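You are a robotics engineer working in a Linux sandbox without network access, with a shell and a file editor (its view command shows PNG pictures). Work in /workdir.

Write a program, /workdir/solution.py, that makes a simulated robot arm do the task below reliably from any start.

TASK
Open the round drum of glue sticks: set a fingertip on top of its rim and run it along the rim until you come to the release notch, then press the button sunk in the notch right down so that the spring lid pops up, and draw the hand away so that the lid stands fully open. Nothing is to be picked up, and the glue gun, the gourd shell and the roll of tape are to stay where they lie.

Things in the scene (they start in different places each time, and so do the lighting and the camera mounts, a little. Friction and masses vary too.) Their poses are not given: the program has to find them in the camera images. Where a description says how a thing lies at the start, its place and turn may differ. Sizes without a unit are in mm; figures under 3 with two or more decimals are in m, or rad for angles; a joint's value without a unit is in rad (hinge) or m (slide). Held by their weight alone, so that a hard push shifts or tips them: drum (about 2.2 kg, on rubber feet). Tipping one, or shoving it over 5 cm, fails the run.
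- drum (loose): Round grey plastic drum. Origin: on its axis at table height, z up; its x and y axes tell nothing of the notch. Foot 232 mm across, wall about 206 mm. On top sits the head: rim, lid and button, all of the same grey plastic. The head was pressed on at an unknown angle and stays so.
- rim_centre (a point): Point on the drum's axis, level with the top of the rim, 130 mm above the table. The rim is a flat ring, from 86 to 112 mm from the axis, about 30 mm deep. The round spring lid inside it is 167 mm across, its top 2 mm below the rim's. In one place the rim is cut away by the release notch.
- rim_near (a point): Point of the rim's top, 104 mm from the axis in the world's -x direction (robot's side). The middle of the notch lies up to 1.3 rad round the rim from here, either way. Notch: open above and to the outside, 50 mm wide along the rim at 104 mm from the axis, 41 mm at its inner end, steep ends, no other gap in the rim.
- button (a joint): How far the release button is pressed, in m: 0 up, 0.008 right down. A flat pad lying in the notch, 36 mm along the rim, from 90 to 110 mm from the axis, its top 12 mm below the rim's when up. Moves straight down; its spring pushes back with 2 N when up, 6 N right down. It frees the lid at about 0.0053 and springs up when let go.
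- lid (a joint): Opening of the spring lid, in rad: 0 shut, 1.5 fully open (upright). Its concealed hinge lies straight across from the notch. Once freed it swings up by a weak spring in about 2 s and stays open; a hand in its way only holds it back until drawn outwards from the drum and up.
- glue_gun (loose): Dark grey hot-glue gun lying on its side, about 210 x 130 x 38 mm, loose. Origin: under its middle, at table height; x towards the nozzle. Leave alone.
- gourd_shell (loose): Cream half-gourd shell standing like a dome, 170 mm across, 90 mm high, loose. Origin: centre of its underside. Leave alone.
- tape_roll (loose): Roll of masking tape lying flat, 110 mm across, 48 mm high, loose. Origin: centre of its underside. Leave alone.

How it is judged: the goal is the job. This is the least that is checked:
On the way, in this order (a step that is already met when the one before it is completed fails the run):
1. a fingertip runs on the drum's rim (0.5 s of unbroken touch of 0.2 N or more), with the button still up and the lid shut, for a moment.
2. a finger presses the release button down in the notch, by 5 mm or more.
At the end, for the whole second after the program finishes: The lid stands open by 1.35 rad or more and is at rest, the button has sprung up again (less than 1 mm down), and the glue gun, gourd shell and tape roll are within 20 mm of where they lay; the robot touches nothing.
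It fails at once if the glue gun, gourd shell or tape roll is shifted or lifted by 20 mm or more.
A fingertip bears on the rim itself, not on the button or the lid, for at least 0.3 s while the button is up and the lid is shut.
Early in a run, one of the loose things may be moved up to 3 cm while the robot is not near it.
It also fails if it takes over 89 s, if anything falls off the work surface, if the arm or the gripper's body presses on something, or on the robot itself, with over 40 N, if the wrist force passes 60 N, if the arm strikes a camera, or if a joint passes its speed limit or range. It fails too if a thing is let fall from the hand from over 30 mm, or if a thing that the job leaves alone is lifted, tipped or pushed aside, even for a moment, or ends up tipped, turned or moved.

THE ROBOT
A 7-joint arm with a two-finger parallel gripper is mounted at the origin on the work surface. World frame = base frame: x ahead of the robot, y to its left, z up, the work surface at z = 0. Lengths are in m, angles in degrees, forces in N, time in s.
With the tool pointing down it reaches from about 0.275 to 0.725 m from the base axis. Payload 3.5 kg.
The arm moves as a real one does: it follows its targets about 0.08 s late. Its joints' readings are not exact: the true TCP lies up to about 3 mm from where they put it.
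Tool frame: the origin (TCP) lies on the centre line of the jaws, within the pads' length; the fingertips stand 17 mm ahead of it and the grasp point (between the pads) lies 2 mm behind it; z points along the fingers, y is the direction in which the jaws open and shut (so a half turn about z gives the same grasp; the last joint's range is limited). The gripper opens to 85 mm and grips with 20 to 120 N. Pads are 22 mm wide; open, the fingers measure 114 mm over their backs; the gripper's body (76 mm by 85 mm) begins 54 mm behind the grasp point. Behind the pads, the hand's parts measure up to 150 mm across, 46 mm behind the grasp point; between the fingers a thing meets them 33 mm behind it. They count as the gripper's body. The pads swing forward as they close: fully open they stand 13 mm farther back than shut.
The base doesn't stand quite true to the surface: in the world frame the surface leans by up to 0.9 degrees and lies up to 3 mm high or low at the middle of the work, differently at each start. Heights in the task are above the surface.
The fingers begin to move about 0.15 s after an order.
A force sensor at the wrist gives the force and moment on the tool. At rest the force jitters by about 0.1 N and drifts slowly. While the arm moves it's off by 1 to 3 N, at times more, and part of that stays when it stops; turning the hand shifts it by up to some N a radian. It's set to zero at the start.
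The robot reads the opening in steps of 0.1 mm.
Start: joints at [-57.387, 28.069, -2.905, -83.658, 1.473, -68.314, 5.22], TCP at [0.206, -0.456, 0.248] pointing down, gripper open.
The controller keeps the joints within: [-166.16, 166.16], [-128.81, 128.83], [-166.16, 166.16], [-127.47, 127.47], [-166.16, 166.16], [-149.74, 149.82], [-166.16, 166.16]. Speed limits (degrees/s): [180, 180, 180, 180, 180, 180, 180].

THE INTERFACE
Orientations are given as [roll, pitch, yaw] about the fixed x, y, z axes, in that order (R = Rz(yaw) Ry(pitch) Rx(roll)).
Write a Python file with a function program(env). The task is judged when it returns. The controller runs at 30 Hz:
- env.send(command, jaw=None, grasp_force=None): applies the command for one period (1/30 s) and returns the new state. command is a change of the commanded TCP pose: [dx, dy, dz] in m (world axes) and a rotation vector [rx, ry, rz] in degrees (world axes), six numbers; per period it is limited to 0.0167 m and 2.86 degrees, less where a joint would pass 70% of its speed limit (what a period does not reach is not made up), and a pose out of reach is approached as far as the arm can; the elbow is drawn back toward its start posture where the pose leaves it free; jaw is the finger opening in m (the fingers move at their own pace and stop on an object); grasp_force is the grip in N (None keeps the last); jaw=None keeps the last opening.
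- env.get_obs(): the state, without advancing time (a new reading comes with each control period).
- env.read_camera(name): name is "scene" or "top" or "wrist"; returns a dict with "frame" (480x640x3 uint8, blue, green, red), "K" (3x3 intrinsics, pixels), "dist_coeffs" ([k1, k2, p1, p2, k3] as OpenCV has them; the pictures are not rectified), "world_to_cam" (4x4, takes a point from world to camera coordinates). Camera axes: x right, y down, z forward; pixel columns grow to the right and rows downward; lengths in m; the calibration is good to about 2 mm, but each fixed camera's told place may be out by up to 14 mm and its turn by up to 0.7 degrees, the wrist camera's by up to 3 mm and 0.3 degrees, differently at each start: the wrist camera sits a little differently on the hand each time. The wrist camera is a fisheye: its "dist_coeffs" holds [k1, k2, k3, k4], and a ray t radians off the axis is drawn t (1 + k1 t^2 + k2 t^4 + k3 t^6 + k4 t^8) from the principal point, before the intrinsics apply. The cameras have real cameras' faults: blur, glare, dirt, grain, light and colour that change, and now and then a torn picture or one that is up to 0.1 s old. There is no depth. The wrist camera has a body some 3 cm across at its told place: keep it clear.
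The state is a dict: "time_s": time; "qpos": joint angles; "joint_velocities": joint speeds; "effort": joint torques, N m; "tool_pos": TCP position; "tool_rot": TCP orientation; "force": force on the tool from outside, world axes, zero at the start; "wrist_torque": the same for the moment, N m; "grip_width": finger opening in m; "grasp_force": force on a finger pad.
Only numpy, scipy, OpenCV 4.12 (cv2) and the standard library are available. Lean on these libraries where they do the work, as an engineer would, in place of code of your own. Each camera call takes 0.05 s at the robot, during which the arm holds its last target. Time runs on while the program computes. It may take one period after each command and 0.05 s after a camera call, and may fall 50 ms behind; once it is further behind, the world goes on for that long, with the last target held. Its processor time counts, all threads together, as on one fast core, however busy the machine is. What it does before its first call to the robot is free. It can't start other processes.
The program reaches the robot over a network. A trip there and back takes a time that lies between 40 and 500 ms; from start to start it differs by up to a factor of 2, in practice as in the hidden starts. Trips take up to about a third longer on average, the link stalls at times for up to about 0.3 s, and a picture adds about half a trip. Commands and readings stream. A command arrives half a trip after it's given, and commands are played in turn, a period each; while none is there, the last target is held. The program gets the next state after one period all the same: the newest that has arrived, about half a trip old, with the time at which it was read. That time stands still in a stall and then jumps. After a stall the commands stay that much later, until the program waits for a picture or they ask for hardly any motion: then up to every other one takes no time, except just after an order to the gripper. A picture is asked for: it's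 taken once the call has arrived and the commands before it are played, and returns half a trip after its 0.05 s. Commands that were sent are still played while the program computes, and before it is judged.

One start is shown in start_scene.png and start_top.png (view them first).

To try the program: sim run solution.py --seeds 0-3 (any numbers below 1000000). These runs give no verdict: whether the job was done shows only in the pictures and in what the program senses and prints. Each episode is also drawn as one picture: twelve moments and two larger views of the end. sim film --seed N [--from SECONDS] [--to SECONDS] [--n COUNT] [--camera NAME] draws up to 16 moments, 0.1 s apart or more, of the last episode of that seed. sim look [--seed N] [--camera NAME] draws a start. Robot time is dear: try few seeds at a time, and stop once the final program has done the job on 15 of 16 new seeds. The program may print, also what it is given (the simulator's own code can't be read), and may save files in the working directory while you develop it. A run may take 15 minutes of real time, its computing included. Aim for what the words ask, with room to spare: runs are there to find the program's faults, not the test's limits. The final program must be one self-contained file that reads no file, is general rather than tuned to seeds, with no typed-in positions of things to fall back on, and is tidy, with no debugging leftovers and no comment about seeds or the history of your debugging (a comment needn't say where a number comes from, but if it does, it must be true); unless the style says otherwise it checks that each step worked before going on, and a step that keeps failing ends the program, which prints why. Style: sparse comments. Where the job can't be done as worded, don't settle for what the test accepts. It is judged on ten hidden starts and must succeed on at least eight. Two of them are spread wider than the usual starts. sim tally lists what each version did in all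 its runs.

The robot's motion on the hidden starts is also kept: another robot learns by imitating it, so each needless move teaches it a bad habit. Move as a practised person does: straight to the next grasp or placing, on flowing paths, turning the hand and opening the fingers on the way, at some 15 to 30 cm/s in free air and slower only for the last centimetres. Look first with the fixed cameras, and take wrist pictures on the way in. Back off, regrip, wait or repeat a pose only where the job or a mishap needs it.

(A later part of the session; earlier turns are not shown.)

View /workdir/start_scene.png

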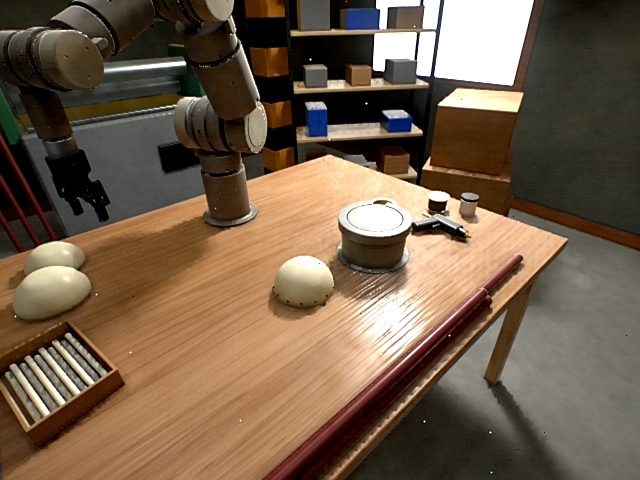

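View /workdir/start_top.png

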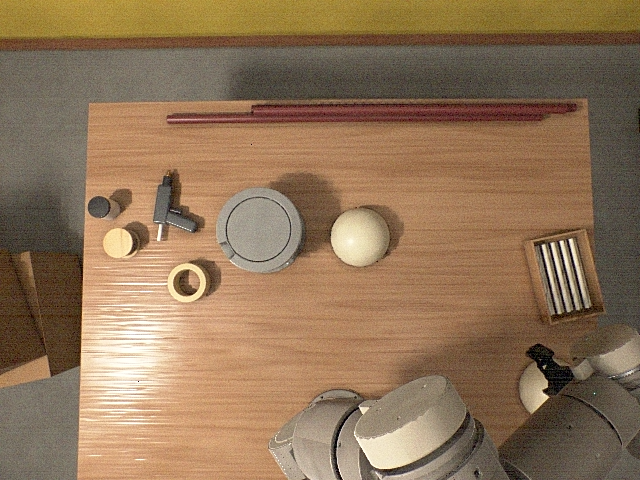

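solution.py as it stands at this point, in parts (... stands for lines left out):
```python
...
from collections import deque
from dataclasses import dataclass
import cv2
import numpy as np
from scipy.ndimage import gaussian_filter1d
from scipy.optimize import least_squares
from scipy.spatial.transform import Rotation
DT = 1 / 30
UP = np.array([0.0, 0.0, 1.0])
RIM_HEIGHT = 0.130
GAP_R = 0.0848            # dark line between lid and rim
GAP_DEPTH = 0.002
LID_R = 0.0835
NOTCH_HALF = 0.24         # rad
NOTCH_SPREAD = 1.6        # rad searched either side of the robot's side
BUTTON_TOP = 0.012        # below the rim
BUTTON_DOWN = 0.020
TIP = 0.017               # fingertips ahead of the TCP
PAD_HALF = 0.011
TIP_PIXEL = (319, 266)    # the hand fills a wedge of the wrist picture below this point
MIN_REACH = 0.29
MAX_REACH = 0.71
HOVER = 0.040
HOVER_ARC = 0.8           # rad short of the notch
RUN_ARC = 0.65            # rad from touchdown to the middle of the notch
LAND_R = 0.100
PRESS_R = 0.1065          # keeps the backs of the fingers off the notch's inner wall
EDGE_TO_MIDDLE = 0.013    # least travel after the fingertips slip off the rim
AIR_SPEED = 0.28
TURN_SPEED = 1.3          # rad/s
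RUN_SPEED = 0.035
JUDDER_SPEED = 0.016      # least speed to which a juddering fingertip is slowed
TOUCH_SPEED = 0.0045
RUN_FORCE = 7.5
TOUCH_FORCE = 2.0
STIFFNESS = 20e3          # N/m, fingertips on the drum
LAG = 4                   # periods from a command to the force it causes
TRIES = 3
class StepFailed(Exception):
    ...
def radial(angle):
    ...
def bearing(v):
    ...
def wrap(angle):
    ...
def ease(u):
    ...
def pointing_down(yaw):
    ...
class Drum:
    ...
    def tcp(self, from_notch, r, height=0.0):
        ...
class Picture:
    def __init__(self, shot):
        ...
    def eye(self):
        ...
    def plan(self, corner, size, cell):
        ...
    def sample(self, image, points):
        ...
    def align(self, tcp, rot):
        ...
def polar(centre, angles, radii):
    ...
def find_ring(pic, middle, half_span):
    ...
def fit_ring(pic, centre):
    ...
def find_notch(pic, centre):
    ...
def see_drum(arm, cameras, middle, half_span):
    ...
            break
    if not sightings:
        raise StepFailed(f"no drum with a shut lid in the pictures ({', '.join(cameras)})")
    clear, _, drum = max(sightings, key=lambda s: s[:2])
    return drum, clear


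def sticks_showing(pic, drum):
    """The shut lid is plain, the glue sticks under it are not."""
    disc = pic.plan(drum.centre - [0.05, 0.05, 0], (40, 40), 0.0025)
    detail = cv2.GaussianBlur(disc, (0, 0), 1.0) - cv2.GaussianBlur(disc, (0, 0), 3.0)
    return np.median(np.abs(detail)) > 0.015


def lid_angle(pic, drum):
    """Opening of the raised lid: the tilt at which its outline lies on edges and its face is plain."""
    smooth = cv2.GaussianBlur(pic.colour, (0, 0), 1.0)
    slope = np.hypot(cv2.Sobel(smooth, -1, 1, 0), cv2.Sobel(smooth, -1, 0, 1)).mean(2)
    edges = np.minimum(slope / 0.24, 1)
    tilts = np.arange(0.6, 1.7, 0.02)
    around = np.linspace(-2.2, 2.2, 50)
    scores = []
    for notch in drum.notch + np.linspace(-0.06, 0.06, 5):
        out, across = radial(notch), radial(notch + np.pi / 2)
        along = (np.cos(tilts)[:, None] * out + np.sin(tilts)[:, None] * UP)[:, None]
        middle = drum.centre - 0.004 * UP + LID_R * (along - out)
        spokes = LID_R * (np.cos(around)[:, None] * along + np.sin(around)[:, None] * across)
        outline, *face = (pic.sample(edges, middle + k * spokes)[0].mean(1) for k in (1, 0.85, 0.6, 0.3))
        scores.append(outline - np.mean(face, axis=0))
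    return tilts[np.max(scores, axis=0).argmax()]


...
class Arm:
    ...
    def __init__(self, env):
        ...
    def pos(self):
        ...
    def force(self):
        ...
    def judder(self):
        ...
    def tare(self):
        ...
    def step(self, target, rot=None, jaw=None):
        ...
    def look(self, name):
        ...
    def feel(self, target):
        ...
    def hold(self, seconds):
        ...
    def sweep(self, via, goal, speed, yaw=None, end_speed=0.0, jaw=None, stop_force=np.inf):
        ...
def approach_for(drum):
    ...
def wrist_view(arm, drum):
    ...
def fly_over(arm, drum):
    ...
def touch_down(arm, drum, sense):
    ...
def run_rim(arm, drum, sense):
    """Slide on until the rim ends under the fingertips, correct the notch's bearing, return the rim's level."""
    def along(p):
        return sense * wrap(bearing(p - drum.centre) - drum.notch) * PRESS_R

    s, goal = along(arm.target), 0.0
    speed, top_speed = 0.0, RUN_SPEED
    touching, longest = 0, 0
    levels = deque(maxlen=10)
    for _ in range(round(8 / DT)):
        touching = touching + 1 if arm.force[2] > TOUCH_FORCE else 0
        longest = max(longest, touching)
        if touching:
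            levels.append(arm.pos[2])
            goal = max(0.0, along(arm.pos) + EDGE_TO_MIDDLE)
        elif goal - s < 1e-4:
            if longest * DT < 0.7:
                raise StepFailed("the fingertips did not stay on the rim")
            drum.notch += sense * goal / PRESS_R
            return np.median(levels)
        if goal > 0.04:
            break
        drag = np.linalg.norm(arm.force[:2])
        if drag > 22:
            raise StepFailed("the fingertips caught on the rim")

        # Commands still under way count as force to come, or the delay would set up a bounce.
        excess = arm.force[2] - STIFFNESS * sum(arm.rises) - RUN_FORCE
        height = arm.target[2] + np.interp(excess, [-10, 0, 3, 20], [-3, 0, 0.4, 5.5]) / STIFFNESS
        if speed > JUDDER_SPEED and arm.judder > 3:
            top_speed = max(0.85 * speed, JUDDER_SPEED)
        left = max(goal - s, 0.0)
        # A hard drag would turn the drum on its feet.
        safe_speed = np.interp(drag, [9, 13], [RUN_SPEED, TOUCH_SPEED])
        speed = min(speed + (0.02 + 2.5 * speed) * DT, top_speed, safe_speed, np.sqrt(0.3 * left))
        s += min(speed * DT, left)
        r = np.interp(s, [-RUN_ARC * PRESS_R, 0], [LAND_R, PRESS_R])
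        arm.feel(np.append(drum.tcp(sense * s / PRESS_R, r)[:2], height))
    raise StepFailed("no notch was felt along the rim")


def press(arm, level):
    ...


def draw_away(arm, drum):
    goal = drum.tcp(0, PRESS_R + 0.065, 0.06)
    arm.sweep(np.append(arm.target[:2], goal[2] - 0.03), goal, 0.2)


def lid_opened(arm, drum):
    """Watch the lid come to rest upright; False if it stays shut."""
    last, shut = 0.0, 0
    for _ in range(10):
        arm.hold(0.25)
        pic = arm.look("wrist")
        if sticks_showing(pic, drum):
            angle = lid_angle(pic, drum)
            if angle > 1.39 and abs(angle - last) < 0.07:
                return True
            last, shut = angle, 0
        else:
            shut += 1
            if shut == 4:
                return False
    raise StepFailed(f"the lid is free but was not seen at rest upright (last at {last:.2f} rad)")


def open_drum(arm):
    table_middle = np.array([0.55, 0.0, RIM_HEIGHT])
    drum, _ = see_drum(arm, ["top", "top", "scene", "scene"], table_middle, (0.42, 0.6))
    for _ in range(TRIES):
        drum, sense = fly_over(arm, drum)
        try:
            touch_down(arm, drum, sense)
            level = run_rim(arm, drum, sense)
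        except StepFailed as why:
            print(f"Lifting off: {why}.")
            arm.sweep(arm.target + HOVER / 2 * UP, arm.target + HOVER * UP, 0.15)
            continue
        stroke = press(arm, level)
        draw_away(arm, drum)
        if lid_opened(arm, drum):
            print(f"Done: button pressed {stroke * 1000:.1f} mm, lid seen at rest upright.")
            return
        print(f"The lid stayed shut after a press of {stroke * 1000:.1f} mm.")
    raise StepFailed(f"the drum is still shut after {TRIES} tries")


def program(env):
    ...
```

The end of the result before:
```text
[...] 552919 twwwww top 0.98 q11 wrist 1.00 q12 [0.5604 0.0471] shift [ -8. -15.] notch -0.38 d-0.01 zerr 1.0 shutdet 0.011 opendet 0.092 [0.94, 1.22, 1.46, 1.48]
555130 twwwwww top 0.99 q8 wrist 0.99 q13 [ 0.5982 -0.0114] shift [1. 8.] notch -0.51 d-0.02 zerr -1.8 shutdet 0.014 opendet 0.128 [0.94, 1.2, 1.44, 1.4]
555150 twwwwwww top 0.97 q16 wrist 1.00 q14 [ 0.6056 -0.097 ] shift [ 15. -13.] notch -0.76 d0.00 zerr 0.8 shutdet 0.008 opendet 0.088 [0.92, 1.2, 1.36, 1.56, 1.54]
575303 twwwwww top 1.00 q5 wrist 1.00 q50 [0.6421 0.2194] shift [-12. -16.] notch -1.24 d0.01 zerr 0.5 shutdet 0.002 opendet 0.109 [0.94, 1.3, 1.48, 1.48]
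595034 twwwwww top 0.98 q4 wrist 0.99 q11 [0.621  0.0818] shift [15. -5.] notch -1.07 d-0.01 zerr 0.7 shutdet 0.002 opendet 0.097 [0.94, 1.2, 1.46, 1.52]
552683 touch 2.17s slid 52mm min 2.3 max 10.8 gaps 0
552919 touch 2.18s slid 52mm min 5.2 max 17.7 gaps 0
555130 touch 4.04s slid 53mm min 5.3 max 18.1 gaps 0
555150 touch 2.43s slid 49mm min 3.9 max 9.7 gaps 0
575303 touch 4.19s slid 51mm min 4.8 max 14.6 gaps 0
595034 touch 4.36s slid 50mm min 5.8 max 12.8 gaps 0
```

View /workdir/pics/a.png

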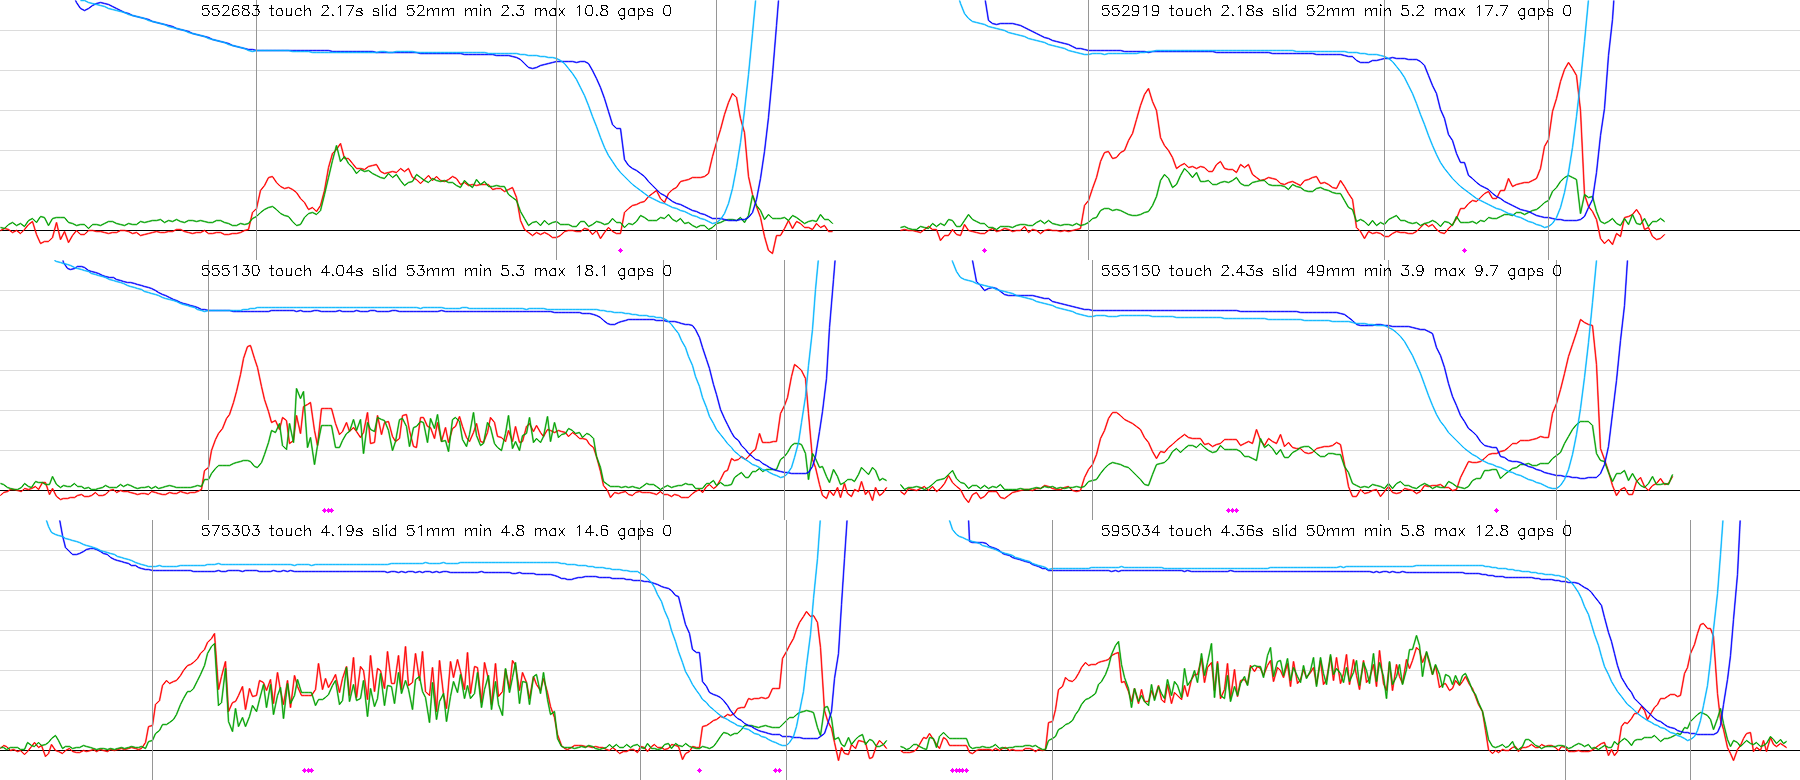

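```bash
cd /workdir; cat > dev/t_shut.py <<'E'
import pickle,glob,numpy as np,sys,time
sys.path.insert(0,'.')
from solution import *
M=np.array([.55,0,.13]);ims=[]
def P(cc,o):
    p=Picture(cc);p.align(o['tool_pos'],Rotation.from_euler('xyz',o['tool_rot'],degrees=True));return p
def m(p,d):
    c,sh=fit_ring(p,d.centre-GAP_DEPTH*UP)
    disc = p.plan(d.centre - [0.05, 0.05, 0], (40, 40), 0.0025)
    det=np.abs(cv2.GaussianBlur(disc, (0, 0), 1.0) - cv2.GaussianBlur(disc, (0, 0), 2.0))
    return '%.2f/%.3f'%(sh,np.percentile(det,85))
for f in sorted(glob.glob('data/run_*')):
    log,cams=pickle.load(open(f,'rb'));tags=[l[0] for l in log]
    if 'press' not in tags: continue
    p=Picture(cams[0][1]);c0,_=fit_ring(p,find_ring(p,M,(.42,.6)))
    w=[(cc,o) for n,cc,o in cams if n=='wrist'];t0=log[tags.index('touch_down')][2]['time_s'];t1=log[tags.index('lid_opened')][2]['time_s']
    h=[x for x in w if x[1]['time_s']<=t0][-1]
    p=P(*h);c,sh=fit_ring(p,find_ring(p,c0,(.18,.18)));n,q=find_notch(p,c);d=Drum(c+GAP_DEPTH*UP,n)
    print(f[-10:-4],'shut',m(p,d),'after',[m(P(*x),d) for x in w if x[1]['time_s']>t1][:5])
    if f[-10:-4] in('552683','555130'): ims.append(np.hstack([h[0]['frame'],w[-1][0]['frame']]))
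cv2.imwrite('pics/b.png',np.vstack(ims))
E
python3 dev/t_shut.py
```

View /workdir/pics/b.png

```text
766807 shut 1.00/0.001 after ['0.63/0.096', '0.64/0.101', '0.65/0.106', '0.66/0.101']
767381 shut 0.99/0.002 after ['0.56/0.092', '0.63/0.091', '0.67/0.094', '0.66/0.094']
767731 shut 0.99/0.002 after ['0.44/0.211', '0.42/0.212', '0.41/0.216', '0.45/0.216']
767938 shut 0.98/0.003 after ['0.64/0.106', '0.69/0.115', '0.67/0.121', '0.68/0.119']
942443 shut 0.99/0.002 after ['0.42/0.200', '0.42/0.192', '0.40/0.199', '0.39/0.196']
942653 shut 0.93/0.004 after ['0.64/0.133', '0.64/0.140', '0.69/0.147', '0.70/0.145']
943834 shut 1.00/0.002 after ['0.56/0.204', '0.59/0.208', '0.59/0.206', '0.56/0.204', '0.59/0.204']
963571 shut 0.98/0.003 after ['0.62/0.105', '0.73/0.113', '0.72/0.116', '0.71/0.118']
029201 shut 0.93/0.004 after ['0.65/0.135', '0.68/0.138', '0.69/0.148', '0.70/0.144']
029750 shut 0.99/0.002 after ['0.47/0.199', '0.42/0.194', '0.39/0.196', '0.39/0.196']
033059 shut 1.00/0.002 after ['0.53/0.208', '0.55/0.208', '0.57/0.209', '0.56/0.207']
052721 shut 0.98/0.003 after ['0.59/0.099', '0.65/0.107', '0.68/0.120', '0.69/0.120']
120737 shut 1.00/0.002 after ['0.50/0.122', '0.52/0.127', '0.66/0.130', '0.65/0.131', '0.64/0.131']
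156807 shut 1.00/0.004 after ['0.98/0.004', '0.98/0.003', '0.98/0.004', '0.98/0.004', '1.00/0.003']
268151 shut 1.00/0.003 after ['0.57/0.122', '0.23/0.128', '0.49/0.132', '0.27/0.132', '0.16/0.131']
293829 shut 1.00/0.002 after ['0.52/0.122', '0.52/0.126', '0.63/0.129', '0.63/0.133', '0.59/0.132']
456895 shut 0.93/0.003 after ['0.58/0.099', '0.65/0.111', '0.64/0.118', '0.64/0.116']
458512 shut 0.98/0.003 after ['0.67/0.112', '0.63/0.127', '0.67/0.128', '0.70/0.134']
459084 shut 0.93/0.002 after ['0.54/0.126', '0.59/0.134', '0.56/0.137', '0.61/0.137']
478220 shut 0.96/0.004 after ['0.64/0.098', '0.65/0.115', '0.67/0.124', '0.67/0.125']
552683 shut 1.00/0.004 after ['0.55/0.038', '0.60/0.041', '0.61/0.046', '0.64/0.047']
552919 shut 1.00/0.013 after ['0.49/0.170', '0.52/0.172', '0.53/0.202', '0.50/0.202']
555130 shut 0.99/0.022 after ['0.37/0.215', '0.37/0.207', '0.41/0.207', '0.39/0.210']
555150 shut 1.00/0.014 after ['0.38/0.172', '0.37/0.171', '0.36/0.170', '0.38/0.169', '0.34/0.169']
575303 shut 1.00/0.002 after ['0.54/0.204', '0.59/0.213', '0.56/0.207', '0.55/0.209']
595034 shut 0.99/0.002 after ['0.44/0.199', '0.41/0.196', '0.41/0.200', '0.44/0.200']
```

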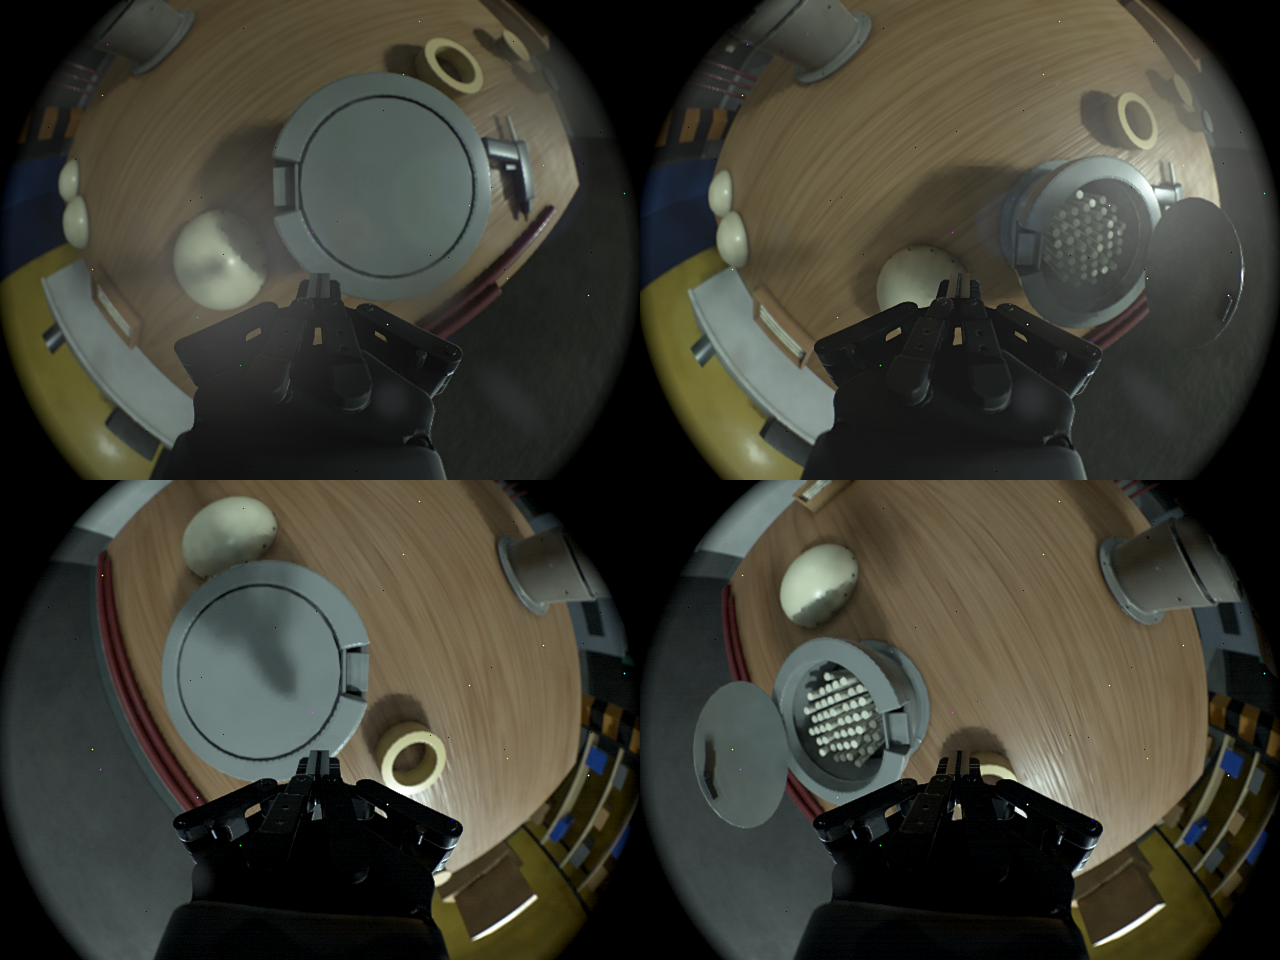

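```bash
cd /workdir; python3 - <<'E'
s=open('solution.py').read()
def rep(a,b):
    global s
    assert s.count(a)==1,a
    s=s.replace(a,b)
a=s.index('def sticks_showing');b=s.index('def lid_angle')
s=s[:a]+s[b:]
rep('''"""Opening of the raised lid: the tilt at which its outline lies on edges and its face is plain."""''',
    '''"""The tilt at which the raised lid's outline lies on edges and its face is plain; 0 if there is none."""''')
rep('''    return tilts[np.max(scores, axis=0).argmax()]
''','''    score = np.max(scores, axis=0)
    return tilts[score.argmax()] if score.max() > 0.25 else 0.0
''')
a=s.index('def lid_opened');b=s.index('def open_drum')
s=s[:a]+'''def lid_opened(arm, drum):
    """Watch the lid come to rest upright; False if the unbroken ring shows that it stays shut."""
    last, shut = 0.0, 0
    for _ in range(10):
        arm.hold(0.25)
        pic = arm.look("wrist")
        if fit_ring(pic, drum.centre)[1] > 0.85:
            shut += 1
            if shut == 3:
                return False
            continue
        angle = lid_angle(pic, drum)
        if angle > 1.39 and abs(angle - last) < 0.07:
            return True
        last = angle
    raise StepFailed(f"the lid was not seen at rest upright (last at {last:.2f} rad)")


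'''+s[b:]
rep('''"""Slide on until the rim ends under the fingertips, correct the notch's bearing, return the rim's level."""''',
'''"""Slide until the rim ends underneath; correct the notch's bearing by feel, return the rim's level."""''')
open('solution.py','w').write(s)
E
cat > dev/t_shut2.py <<'E'
import pickle,glob,numpy as np,sys,time
sys.path.insert(0,'.')
from solution import *
M=np.array([.55,0,.13])
def P(cc,o):
    p=Picture(cc);p.align(o['tool_pos'],Rotation.from_euler('xyz',o['tool_rot'],degrees=True));return p
for f in sorted(glob.glob('data/run_*')):
    log,cams=pickle.load(open(f,'rb'));tags=[l[0] for l in log]
    if 'press' not in tags: continue
    p=Picture(cams[0][1]);c0,_=fit_ring(p,find_ring(p,M,(.42,.6)))
    w=[(cc,o) for n,cc,o in cams if n=='wrist'];t0=log[tags.index('touch_down')][2]['time_s'];t1=log[tags.index('lid_opened')][2]['time_s']
    h=[x for x in w if x[1]['time_s']<=t0][-1]
    p=P(*h);c,sh=fit_ring(p,find_ring(p,c0,(.18,.18)));n,q=find_notch(p,c);d=Drum(c+GAP_DEPTH*UP,n)
    print(f[-10:-4],['%.2f/%.2f'%(fit_ring(P(*x),d.centre)[1],lid_angle(P(*x),d)) for x in w if x[1]['time_s']>t1][:5])
E
python3 dev/t_shut2.py; cat solution.py; awk 'length>110' solution.py
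```

```text
766807 ['0.59/1.04', '0.64/1.32', '0.65/1.52', '0.66/1.52']
767381 ['0.56/1.04', '0.63/1.28', '0.69/1.48', '0.67/1.48']
767731 ['0.44/1.06', '0.42/1.28', '0.45/1.50', '0.47/1.50']
767938 ['0.62/1.08', '0.68/1.34', '0.67/1.48', '0.69/1.48']
942443 ['0.42/0.94', '0.41/1.22', '0.40/1.46', '0.38/1.52']
942653 ['0.64/0.94', '0.65/1.20', '0.69/1.42', '0.70/1.46']
943834 ['0.56/0.94', '0.59/1.20', '0.58/1.44', '0.56/1.46', '0.58/1.46']
963571 ['0.63/1.00', '0.73/1.26', '0.72/1.48', '0.72/1.48']
029201 ['0.66/0.94', '0.68/1.20', '0.68/1.44', '0.70/1.46']
029750 ['0.46/0.94', '0.42/1.22', '0.39/1.46', '0.37/1.52']
033059 ['0.51/0.96', '0.56/1.30', '0.59/1.48', '0.57/1.48']
052721 ['0.61/0.96', '0.67/1.22', '0.68/1.48', '0.69/1.48']
120737 ['0.51/1.02', '0.55/1.24', '0.63/1.48', '0.60/1.48', '0.64/1.48']
156807 ['0.98/0.00', '0.97/0.00', '0.98/0.00', '0.98/0.00', '1.00/0.00']
268151 ['0.12/0.98', '0.09/1.18', '0.48/1.40', '0.34/1.38', '0.39/1.38']
293829 ['0.52/0.96', '0.52/1.20', '0.62/1.42', '0.61/1.48', '0.60/1.52']
456895 ['0.57/0.96', '0.64/1.20', '0.65/1.42', '0.65/1.48']
458512 ['0.64/0.98', '0.62/1.22', '0.67/1.48', '0.69/1.48']
459084 ['0.57/1.02', '0.61/1.26', '0.57/1.48', '0.59/1.48']
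478220 ['0.63/0.96', '0.63/1.24', '0.66/1.48', '0.64/1.48']
552683 ['0.55/0.94', '0.59/1.18', '0.60/1.42', '0.64/1.48']
552919 ['0.49/0.94', '0.50/1.22', '0.53/1.46', '0.50/1.48']
555130 ['0.37/0.94', '0.37/1.20', '0.42/1.44', '0.42/1.46']
555150 ['0.35/0.92', '0.35/1.20', '0.34/1.52', '0.37/1.56', '0.34/1.54']
575303 ['0.54/0.94', '0.60/1.28', '0.53/1.48', '0.55/1.48']
595034 ['0.44/0.94', '0.42/1.20', '0.42/1.46', '0.42/1.52']
"""Open the glue-stick drum: run the shut fingertips along its rim, press the sunk button, draw away."""
from collections import deque
from dataclasses import dataclass

import cv2
import numpy as np
from scipy.ndimage import gaussian_filter1d
from scipy.optimize import least_squares
from scipy.spatial.transform import Rotation

DT = 1 / 30
UP = np.array([0.0, 0.0, 1.0])

RIM_HEIGHT = 0.130
GAP_R = 0.0848            # dark line between lid and rim
GAP_DEPTH = 0.002
LID_R = 0.0835
NOTCH_HALF = 0.24         # rad
NOTCH_SPREAD = 1.6        # rad searched either side of the robot's side
BUTTON_TOP = 0.012        # below the rim
BUTTON_DOWN = 0.020

TIP = 0.017               # fingertips ahead of the TCP
PAD_HALF = 0.011
TIP_PIXEL = (319, 266)    # the hand fills a wedge of the wrist picture below this point
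MIN_REACH = 0.29
MAX_REACH = 0.71
HOVER = 0.040
HOVER_ARC = 0.8           # rad short of the notch
RUN_ARC = 0.65            # rad from touchdown to the middle of the notch
LAND_R = 0.100
PRESS_R = 0.1065          # keeps the backs of the fingers off the notch's inner wall
EDGE_TO_MIDDLE = 0.013    # least travel after the fingertips slip off the rim

AIR_SPEED = 0.28
TURN_SPEED = 1.3          # rad/s
RUN_SPEED = 0.035
JUDDER_SPEED = 0.016      # least speed to which a juddering fingertip is slowed
TOUCH_SPEED = 0.0045
RUN_FORCE = 7.5
TOUCH_FORCE = 2.0
STIFFNESS = 20e3          # N/m, fingertips on the drum
LAG = 4                   # periods from a command to the force it causes
TRIES = 3


class StepFailed(Exception):
    pass


def radial(angle):
    angle = np.asarray(angle)
    return np.stack([np.cos(angle), np.sin(angle), np.zeros_like(angle)], -1)


def bearing(v):
    return np.arctan2(v[1], v[0])


def wrap(angle):
    return (angle + np.pi) % (2 * np.pi) - np.pi


def ease(u):
    u = np.clip(u, 0, 1)
    return u * u * (3 - 2 * u)


def pointing_down(yaw):
    return Rotation.from_euler("xyz", [np.pi, 0, yaw])


@dataclass
class Drum:
    centre: np.ndarray    # on the axis, level with the rim
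    notch: float          # bearing of the notch from the axis

    def tcp(self, from_notch, r, height=0.0):
        """TCP position that puts the fingertips at this angle, radius and height over the rim."""
        return self.centre + r * radial(self.notch + from_notch) + (TIP + height) * UP


# ---------------------------------------------------------------- seeing

class Picture:
    def __init__(self, shot):
        self.K = np.asarray(shot["K"], float)
        self.dist = np.asarray(shot["dist_coeffs"], float)
        self.T = np.array(shot["world_to_cam"], float)
        self.on_wrist = len(self.dist) == 4
        self.lens = cv2.fisheye if self.on_wrist else cv2
        self.colour = np.log(cv2.GaussianBlur(shot["frame"], (0, 0), 0.6).astype(np.float32) + 10)
        self.grey = self.colour.mean(2)

    @property
    def eye(self):
        return np.linalg.inv(self.T)[:3, 3]

    def plan(self, corner, size, cell):
        """Log brightness on a level grid."""
        H = np.column_stack([self.T[:3, :2] * cell, self.T[:3] @ np.append(corner, 1)])
        maps = self.lens.initUndistortRectifyMap(self.K, self.dist, np.linalg.inv(H), np.eye(3),
                                                 size, cv2.CV_32FC1)
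        return cv2.remap(self.grey, *maps, cv2.INTER_LINEAR, borderMode=cv2.BORDER_REPLICATE)

    def sample(self, image, points):
        """Image values at a 2-D array of world points, and which of them the hand leaves in view."""
        local = points.reshape(-1, 1, 3) @ self.T[:3, :3].T + self.T[:3, 3]
        uv = self.lens.projectPoints(local, np.zeros(3), np.zeros(3), self.K, self.dist)[0]
        uv = uv.reshape(*points.shape[:2], 2).astype(np.float32)
        values = cv2.remap(image, uv, None, cv2.INTER_LINEAR, borderMode=cv2.BORDER_REPLICATE)
        hand_row = TIP_PIXEL[1] + 0.5 * np.maximum(np.abs(uv[..., 0] - TIP_PIXEL[0]) - 20, 0)
        return values, (uv[..., 1] < hand_row) | (not self.on_wrist)

    def align(self, tcp, rot):
        """Take out the wrist camera's sideways mounting error, by the dark line between the shut pads."""
        x, y, z = rot.as_matrix().T
        offsets = np.linspace(-0.0065, 0.0065, 53)
        face = tcp + PAD_HALF * x + np.linspace(-0.006, 0.005, 12)[:, None, None] * z + offsets[:, None] * y
        profile = gaussian_filter1d(np.median(self.sample(self.grey, face)[0], axis=0), 2)
        valley = np.minimum(profile[:-20], profile[20:]) - profile[10:-10]
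        if valley.max() > 0.03:
            self.T[:3, 3] += self.T[:3, :3] @ y * offsets[10 + valley.argmax()]


def polar(centre, angles, radii):
    return centre + radial(angles)[:, None] * radii[:, None]


def find_ring(pic, middle, half_span):
    """Rough centre of the thin dark ring round the lid, by a matched filter."""
    cell = 0.0025
    corner = middle - np.append(half_span, 0)
    plan = pic.plan(corner, tuple(int(2 * h / cell) for h in half_span), cell)
    plan = cv2.GaussianBlur(plan, (0, 0), 0.5)
    dark = np.minimum(cv2.morphologyEx(plan, cv2.MORPH_BLACKHAT, np.ones((5, 5))) / 0.15, 1)
    off = np.abs(np.hypot(*np.mgrid[-42:43, -42:43]) * cell - GAP_R)
    line = np.exp(-(off / 0.0025) ** 2)
    beside = 1.0 * (np.abs(off - 0.012) < 0.004)
    kernel = line / line.sum() - beside / beside.sum()
    score = cv2.filter2D(dark, -1, kernel, borderType=cv2.BORDER_CONSTANT)
    return corner + np.append(cv2.minMaxLoc(score)[3], 0) * cell


def fit_ring(pic, centre):
    """Refine the ring's centre (from the wrist also its height); return it and the share that fits."""
    angles = np.linspace(0, 2 * np.pi, 120, endpoint=False)
    offsets = np.linspace(-0.010, 0.010, 51)
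    basis = np.column_stack([radial(angles)[:, :2], np.ones_like(angles)])
    blur, slack = (2.5, 0.001) if pic.on_wrist else (4.0, 0.002)
    for _ in range(2):
        profile, visible = pic.sample(pic.grey, polar(centre, angles, GAP_R + offsets))
        dip = gaussian_filter1d(profile, 3 * blur, axis=1) - gaussian_filter1d(profile, blur, axis=1)
        found = offsets[dip.argmax(1)]
        clear = dip.max(1) > 0.015
        if clear.sum() < 10:
            return centre, 0.0
        fit = least_squares(lambda x: (basis @ x - found)[clear], np.zeros(3), lambda x: basis[clear],
                            loss="cauchy", f_scale=slack / 2).x
        centre = centre + np.append(fit[:2], 0)
        if pic.on_wrist:
            centre = pic.eye + (centre - pic.eye) * GAP_R / (GAP_R + fit[2])
    fits = clear & (np.abs(basis @ fit - found) < slack)
    visible = visible.all(1)
    return centre, fits[visible].sum() / max(visible.sum(), len(angles) / 3)


def find_notch(pic, centre):
    """Bearing of the notch, from the pair of radial edges at its ends, and how well it stands out."""
    pitch = 0.01
    half = round(NOTCH_HALF / pitch)
    angles = np.pi + np.arange(-NOTCH_SPREAD - NOTCH_HALF, NOTCH_SPREAD + NOTCH_HALF, pitch)
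    band, visible = pic.sample(pic.grey, polar(centre, angles, np.linspace(0.091, 0.107, 12)))
    slope = gaussian_filter1d(band, 1.2, axis=0, order=1)
    edge = np.abs(np.median(slope, axis=1)) * visible.all(1)
    busy = np.convolve(edge, np.ones(2 * half + 1) / (2 * half + 1), "valid")
    score = np.cbrt(edge[:-2 * half] * edge[2 * half:] * busy)
    best = score.argmax()
    rival = score[np.abs(np.arange(len(score)) - best) > 2 * half].max()
    return angles[best + half], score[best] / max(rival, 0.003)


def see_drum(arm, cameras, middle, half_span):
    """Take pictures until one is good; return the best sighting and whether its notch was clear."""
    sightings = []
    for name in cameras:
        pic = arm.look(name)
        centre, share = fit_ring(pic, find_ring(pic, middle, half_span))
        if share < 0.5 or abs(centre[2] - RIM_HEIGHT) > 0.02:
            continue
        notch, contrast = find_notch(pic, centre)
        clear = contrast > 2.5
        sightings.append((clear, share, Drum(centre + GAP_DEPTH * UP, notch)))
        if clear and share > 0.85:
            break
    if not sightings:
        raise StepFailed(f"no drum with a shut lid in the pictures ({', '.join(cameras)})")
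    clear, _, drum = max(sightings, key=lambda s: s[:2])
    return drum, clear


def lid_angle(pic, drum):
    """The tilt at which the raised lid's outline lies on edges and its face is plain; 0 if there is none."""
    smooth = cv2.GaussianBlur(pic.colour, (0, 0), 1.0)
    slope = np.hypot(cv2.Sobel(smooth, -1, 1, 0), cv2.Sobel(smooth, -1, 0, 1)).mean(2)
    edges = np.minimum(slope / 0.24, 1)
    tilts = np.arange(0.6, 1.7, 0.02)
    around = np.linspace(-2.2, 2.2, 50)
    scores = []
    for notch in drum.notch + np.linspace(-0.06, 0.06, 5):
        out, across = radial(notch), radial(notch + np.pi / 2)
        along = (np.cos(tilts)[:, None] * out + np.sin(tilts)[:, None] * UP)[:, None]
        middle = drum.centre - 0.004 * UP + LID_R * (along - out)
        spokes = LID_R * (np.cos(around)[:, None] * along + np.sin(around)[:, None] * across)
        outline, *face = (pic.sample(edges, middle + k * spokes)[0].mean(1) for k in (1, 0.85, 0.6, 0.3))
        scores.append(outline - np.mean(face, axis=0))
    score = np.max(scores, axis=0)
    return tilts[score.argmax()] if score.max() > 0.25 else 0.0


# ---------------------------------------------------------------- moving

class Arm:
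    """Keeps the tool pointing down; `target` is where the TCP will read once it has caught up."""

    def __init__(self, env):
        self.env = env
        self.obs = env.get_obs()
        self.target = self.pos
        self.rot = Rotation.from_euler("xyz", self.obs["tool_rot"], degrees=True)
        self.yaw = np.radians(self.obs["tool_rot"][2])
        self.zero = np.zeros(3)
        self.forces = deque([self.zero], maxlen=15)
        self.rises = deque(maxlen=LAG)
        self.silent = 0
        self.stalled = False

    @property
    def pos(self):
        return np.array(self.obs["tool_pos"], float)

    @property
    def force(self):
        return self.obs["force"] - self.zero

    @property
    def judder(self):
        return np.median(np.abs(np.diff(np.array(self.forces)[-5:, 2], 2)))

    def tare(self):
        self.zero = np.median(self.forces, axis=0)

    def step(self, target, rot=None, jaw=None):
        rot = self.rot if rot is None else rot
        shift, turn = target - self.target, (rot * self.rot.inv()).as_rotvec(degrees=True)
        then = self.obs["time_s"]
        self.obs = self.env.send([*shift, *turn], jaw=jaw)
        self.target, self.rot = target, rot
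        self.forces.append(self.obs["force"])
        self.rises.append(shift[2])
        self.silent = self.silent + 1 if self.obs["time_s"] <= then else 0
        self.stalled |= self.silent >= 3

    def look(self, name):
        shot = self.env.read_camera(name)
        self.obs = self.env.get_obs()
        self.rises.clear()
        self.silent, self.stalled = 0, False
        pic = Picture(shot)
        if pic.on_wrist:
            pic.align(self.pos, self.rot)
        return pic

    def feel(self, target):
        """A step near contact. After a link stall, waiting for a picture clears the queued commands."""
        self.step(target)
        if self.stalled:
            self.look("wrist")

    def hold(self, seconds):
        for _ in range(round(seconds / DT)):
            self.step(self.target)

    def sweep(self, via, goal, speed, yaw=None, end_speed=0.0, jaw=None, stop_force=np.inf):
        """Follow a curve bent towards `via`, turning on the way; False if a touch cut it short."""
        u = np.linspace(0, 1, 200)[:, None]
        curve = (1 - u) ** 2 * self.target + 2 * u * (1 - u) * via + u ** 2 * goal
        reach = np.linalg.norm(curve[:, :2], axis=1, keepdims=True)
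        curve[:, :2] *= np.maximum(min(MIN_REACH, reach[0, 0], reach[-1, 0]) / reach, 1)
        arc = np.append(0, np.cumsum(np.linalg.norm(np.diff(curve, axis=0), axis=1)))

        yaw0 = self.yaw
        turn = 0.0 if yaw is None else yaw - yaw0
        tilt = (self.rot * pointing_down(yaw0).inv()).as_rotvec()
        ramp = min(0.6, 0.2 + 2.5 * arc[-1])
        duration = ramp + max(ramp, arc[-1] / speed, abs(turn) / TURN_SPEED)
        t = np.arange(1, round(duration / DT) + 1) * DT
        tail = ease((t[-1] - t) / ramp)
        done = np.cumsum(ease(t / ramp) * tail)
        done /= done[-1]
        creep = np.cumsum(end_speed * DT * (1 - tail))

        for share, s in zip(done, done * (arc[-1] - creep[-1]) + creep):
            self.yaw = yaw0 + share * turn
            rot = Rotation.from_rotvec(tilt * (1 - share)) * pointing_down(self.yaw)
            self.step(np.array([np.interp(s, arc, c) for c in curve.T]), rot, jaw)
            jaw = None
            if self.force[2] > stop_force:
                return False
        return True


# ---------------------------------------------------------------- the job

def approach_for(drum):
    """Sense of the run and hand yaw: the camera leads along the rim, clear of the lid's swing.

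    The run avoids the rim's nearest point to the base, where shoulder and elbow would reverse
    and jolt the fingertips.
    """
    aside = wrap(drum.notch - bearing(-drum.centre))
    sense = 1 if aside > 0 else -1
    far_start = drum.tcp(sense * HOVER_ARC, LAND_R)
    if abs(aside) < RUN_ARC + 0.15 and np.linalg.norm(far_start[:2]) < MAX_REACH:
        sense = -sense
    azimuth = bearing(drum.tcp(0, PRESS_R))
    return sense, azimuth + wrap(drum.notch + sense * np.pi / 2 - azimuth)


def wrist_view(arm, drum):
    """Measure the drum afresh, keeping the old notch bearing if the new one is not clear."""
    seen, clear = see_drum(arm, ["wrist"] * TRIES, drum.centre, (0.18, 0.18))
    arm.target = arm.pos
    return Drum(seen.centre, seen.notch if clear else drum.notch), clear


def fly_over(arm, drum):
    """Come in above the touchdown point, shutting the fingers, and measure the drum from the wrist."""
    for attempt in range(TRIES):
        sense, yaw = approach_for(drum)
        goal = drum.tcp(-sense * HOVER_ARC, LAND_R, HOVER)
        arm.sweep(np.append(goal[:2], max(arm.target[2], goal[2])), goal, AIR_SPEED, yaw, jaw=0.0)
        expected = drum.notch
        drum, clear = wrist_view(arm, drum)
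        if not clear and attempt == 0:
            # The hand may hide the notch: step back until the whole rim is in front of it.
            goal = drum.tcp(0, 0, HOVER + 0.02) - 0.14 * radial(yaw)
            arm.sweep((arm.target + goal) / 2, goal, AIR_SPEED)
            drum, _ = wrist_view(arm, drum)
        elif abs(drum.notch - expected) < 0.3:
            return drum, sense
    raise StepFailed("the wrist pictures do not settle where the notch is")


def touch_down(arm, drum, sense):
    yaw = arm.yaw + wrap(drum.notch + sense * np.pi / 2 - arm.yaw)
    goal = drum.tcp(-sense * RUN_ARC, LAND_R, 0.0045)
    arm.tare()
    if not arm.sweep(goal + 0.02 * UP, goal, 0.15, yaw, TOUCH_SPEED, stop_force=5.0):
        return
    arm.tare()
    while arm.force[2] < TOUCH_FORCE:
        if arm.target[2] < goal[2] - 0.015:
            raise StepFailed("the fingertips did not meet the rim")
        arm.feel(arm.target - TOUCH_SPEED * DT * UP)


def run_rim(arm, drum, sense):
    """Slide until the rim ends underneath; correct the notch's bearing by feel, return the rim's level."""
    def along(p):
        return sense * wrap(bearing(p - drum.centre) - drum.notch) * PRESS_R

    s, goal = along(arm.target), 0.0
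    speed, top_speed = 0.0, RUN_SPEED
    touching, longest = 0, 0
    levels = deque(maxlen=10)
    for _ in range(round(8 / DT)):
        touching = touching + 1 if arm.force[2] > TOUCH_FORCE else 0
        longest = max(longest, touching)
        if touching:
            levels.append(arm.pos[2])
            goal = max(0.0, along(arm.pos) + EDGE_TO_MIDDLE)
        elif goal - s < 1e-4:
            if longest * DT < 0.7:
                raise StepFailed("the fingertips did not stay on the rim")
            drum.notch += sense * goal / PRESS_R
            return np.median(levels)
        if goal > 0.04:
            break
        drag = np.linalg.norm(arm.force[:2])
        if drag > 22:
            raise StepFailed("the fingertips caught on the rim")

        # Commands still under way count as force to come, or the delay would set up a bounce.
        excess = arm.force[2] - STIFFNESS * sum(arm.rises) - RUN_FORCE
        height = arm.target[2] + np.interp(excess, [-10, 0, 3, 20], [-3, 0, 0.4, 5.5]) / STIFFNESS
        if speed > JUDDER_SPEED and arm.judder > 3:
            top_speed = max(0.85 * speed, JUDDER_SPEED)
        left = max(goal - s, 0.0)
        # A hard drag would turn the drum on its feet.
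        safe_speed = np.interp(drag, [9, 13], [RUN_SPEED, TOUCH_SPEED])
        speed = min(speed + (0.02 + 2.5 * speed) * DT, top_speed, safe_speed, np.sqrt(0.3 * left))
        s += min(speed * DT, left)
        r = np.interp(s, [-RUN_ARC * PRESS_R, 0], [LAND_R, PRESS_R])
        arm.feel(np.append(drum.tcp(sense * s / PRESS_R, r)[:2], height))
    raise StepFailed("no notch was felt along the rim")


def press(arm, level):
    """Push the button down to its stop; return how far it went."""
    speed = 0.0
    while True:
        depth, ordered = level - arm.pos[2], level - arm.target[2]
        at_stop = depth > BUTTON_DOWN - 0.0012 and arm.force[2] > 9
        if at_stop or arm.force[2] > 18 or ordered > BUTTON_DOWN + 0.005:
            return max(depth - BUTTON_TOP, 0.0)
        limit = np.interp(ordered, [BUTTON_TOP - 0.002, BUTTON_TOP + 0.002, BUTTON_DOWN - 0.001],
                          [0.040, 0.020, 0.006])
        speed = min(speed + 0.12 * DT, limit if depth > 0.0003 else 0.012)
        arm.feel(arm.target - speed * DT * UP)


def draw_away(arm, drum):
    goal = drum.tcp(0, PRESS_R + 0.065, 0.06)
    arm.sweep(np.append(arm.target[:2], goal[2] - 0.03), goal, 0.2)


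def lid_opened(arm, drum):
    """Watch the lid come to rest upright; False if the unbroken ring shows that it stays shut."""
    last, shut = 0.0, 0
    for _ in range(10):
        arm.hold(0.25)
        pic = arm.look("wrist")
        if fit_ring(pic, drum.centre)[1] > 0.85:
            shut += 1
            if shut == 3:
                return False
            continue
        angle = lid_angle(pic, drum)
        if angle > 1.39 and abs(angle - last) < 0.07:
            return True
        last = angle
    raise StepFailed(f"the lid was not seen at rest upright (last at {last:.2f} rad)")


def open_drum(arm):
    table_middle = np.array([0.55, 0.0, RIM_HEIGHT])
    drum, _ = see_drum(arm, ["top", "top", "scene", "scene"], table_middle, (0.42, 0.6))
    for _ in range(TRIES):
        drum, sense = fly_over(arm, drum)
        try:
            touch_down(arm, drum, sense)
            level = run_rim(arm, drum, sense)
        except StepFailed as why:
            print(f"Lifting off: {why}.")
            arm.sweep(arm.target + HOVER / 2 * UP, arm.target + HOVER * UP, 0.15)
            continue
        stroke = press(arm, level)
        draw_away(arm, drum)
        if lid_opened(arm, drum):
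            print(f"Done: button pressed {stroke * 1000:.1f} mm, lid seen at rest upright.")
            return
        print(f"The lid stayed shut after a press of {stroke * 1000:.1f} mm.")
    raise StepFailed(f"the drum is still shut after {TRIES} tries")


def program(env):
    try:
        open_drum(Arm(env))
    except StepFailed as why:
        print(f"Stopped: {why}.")
```

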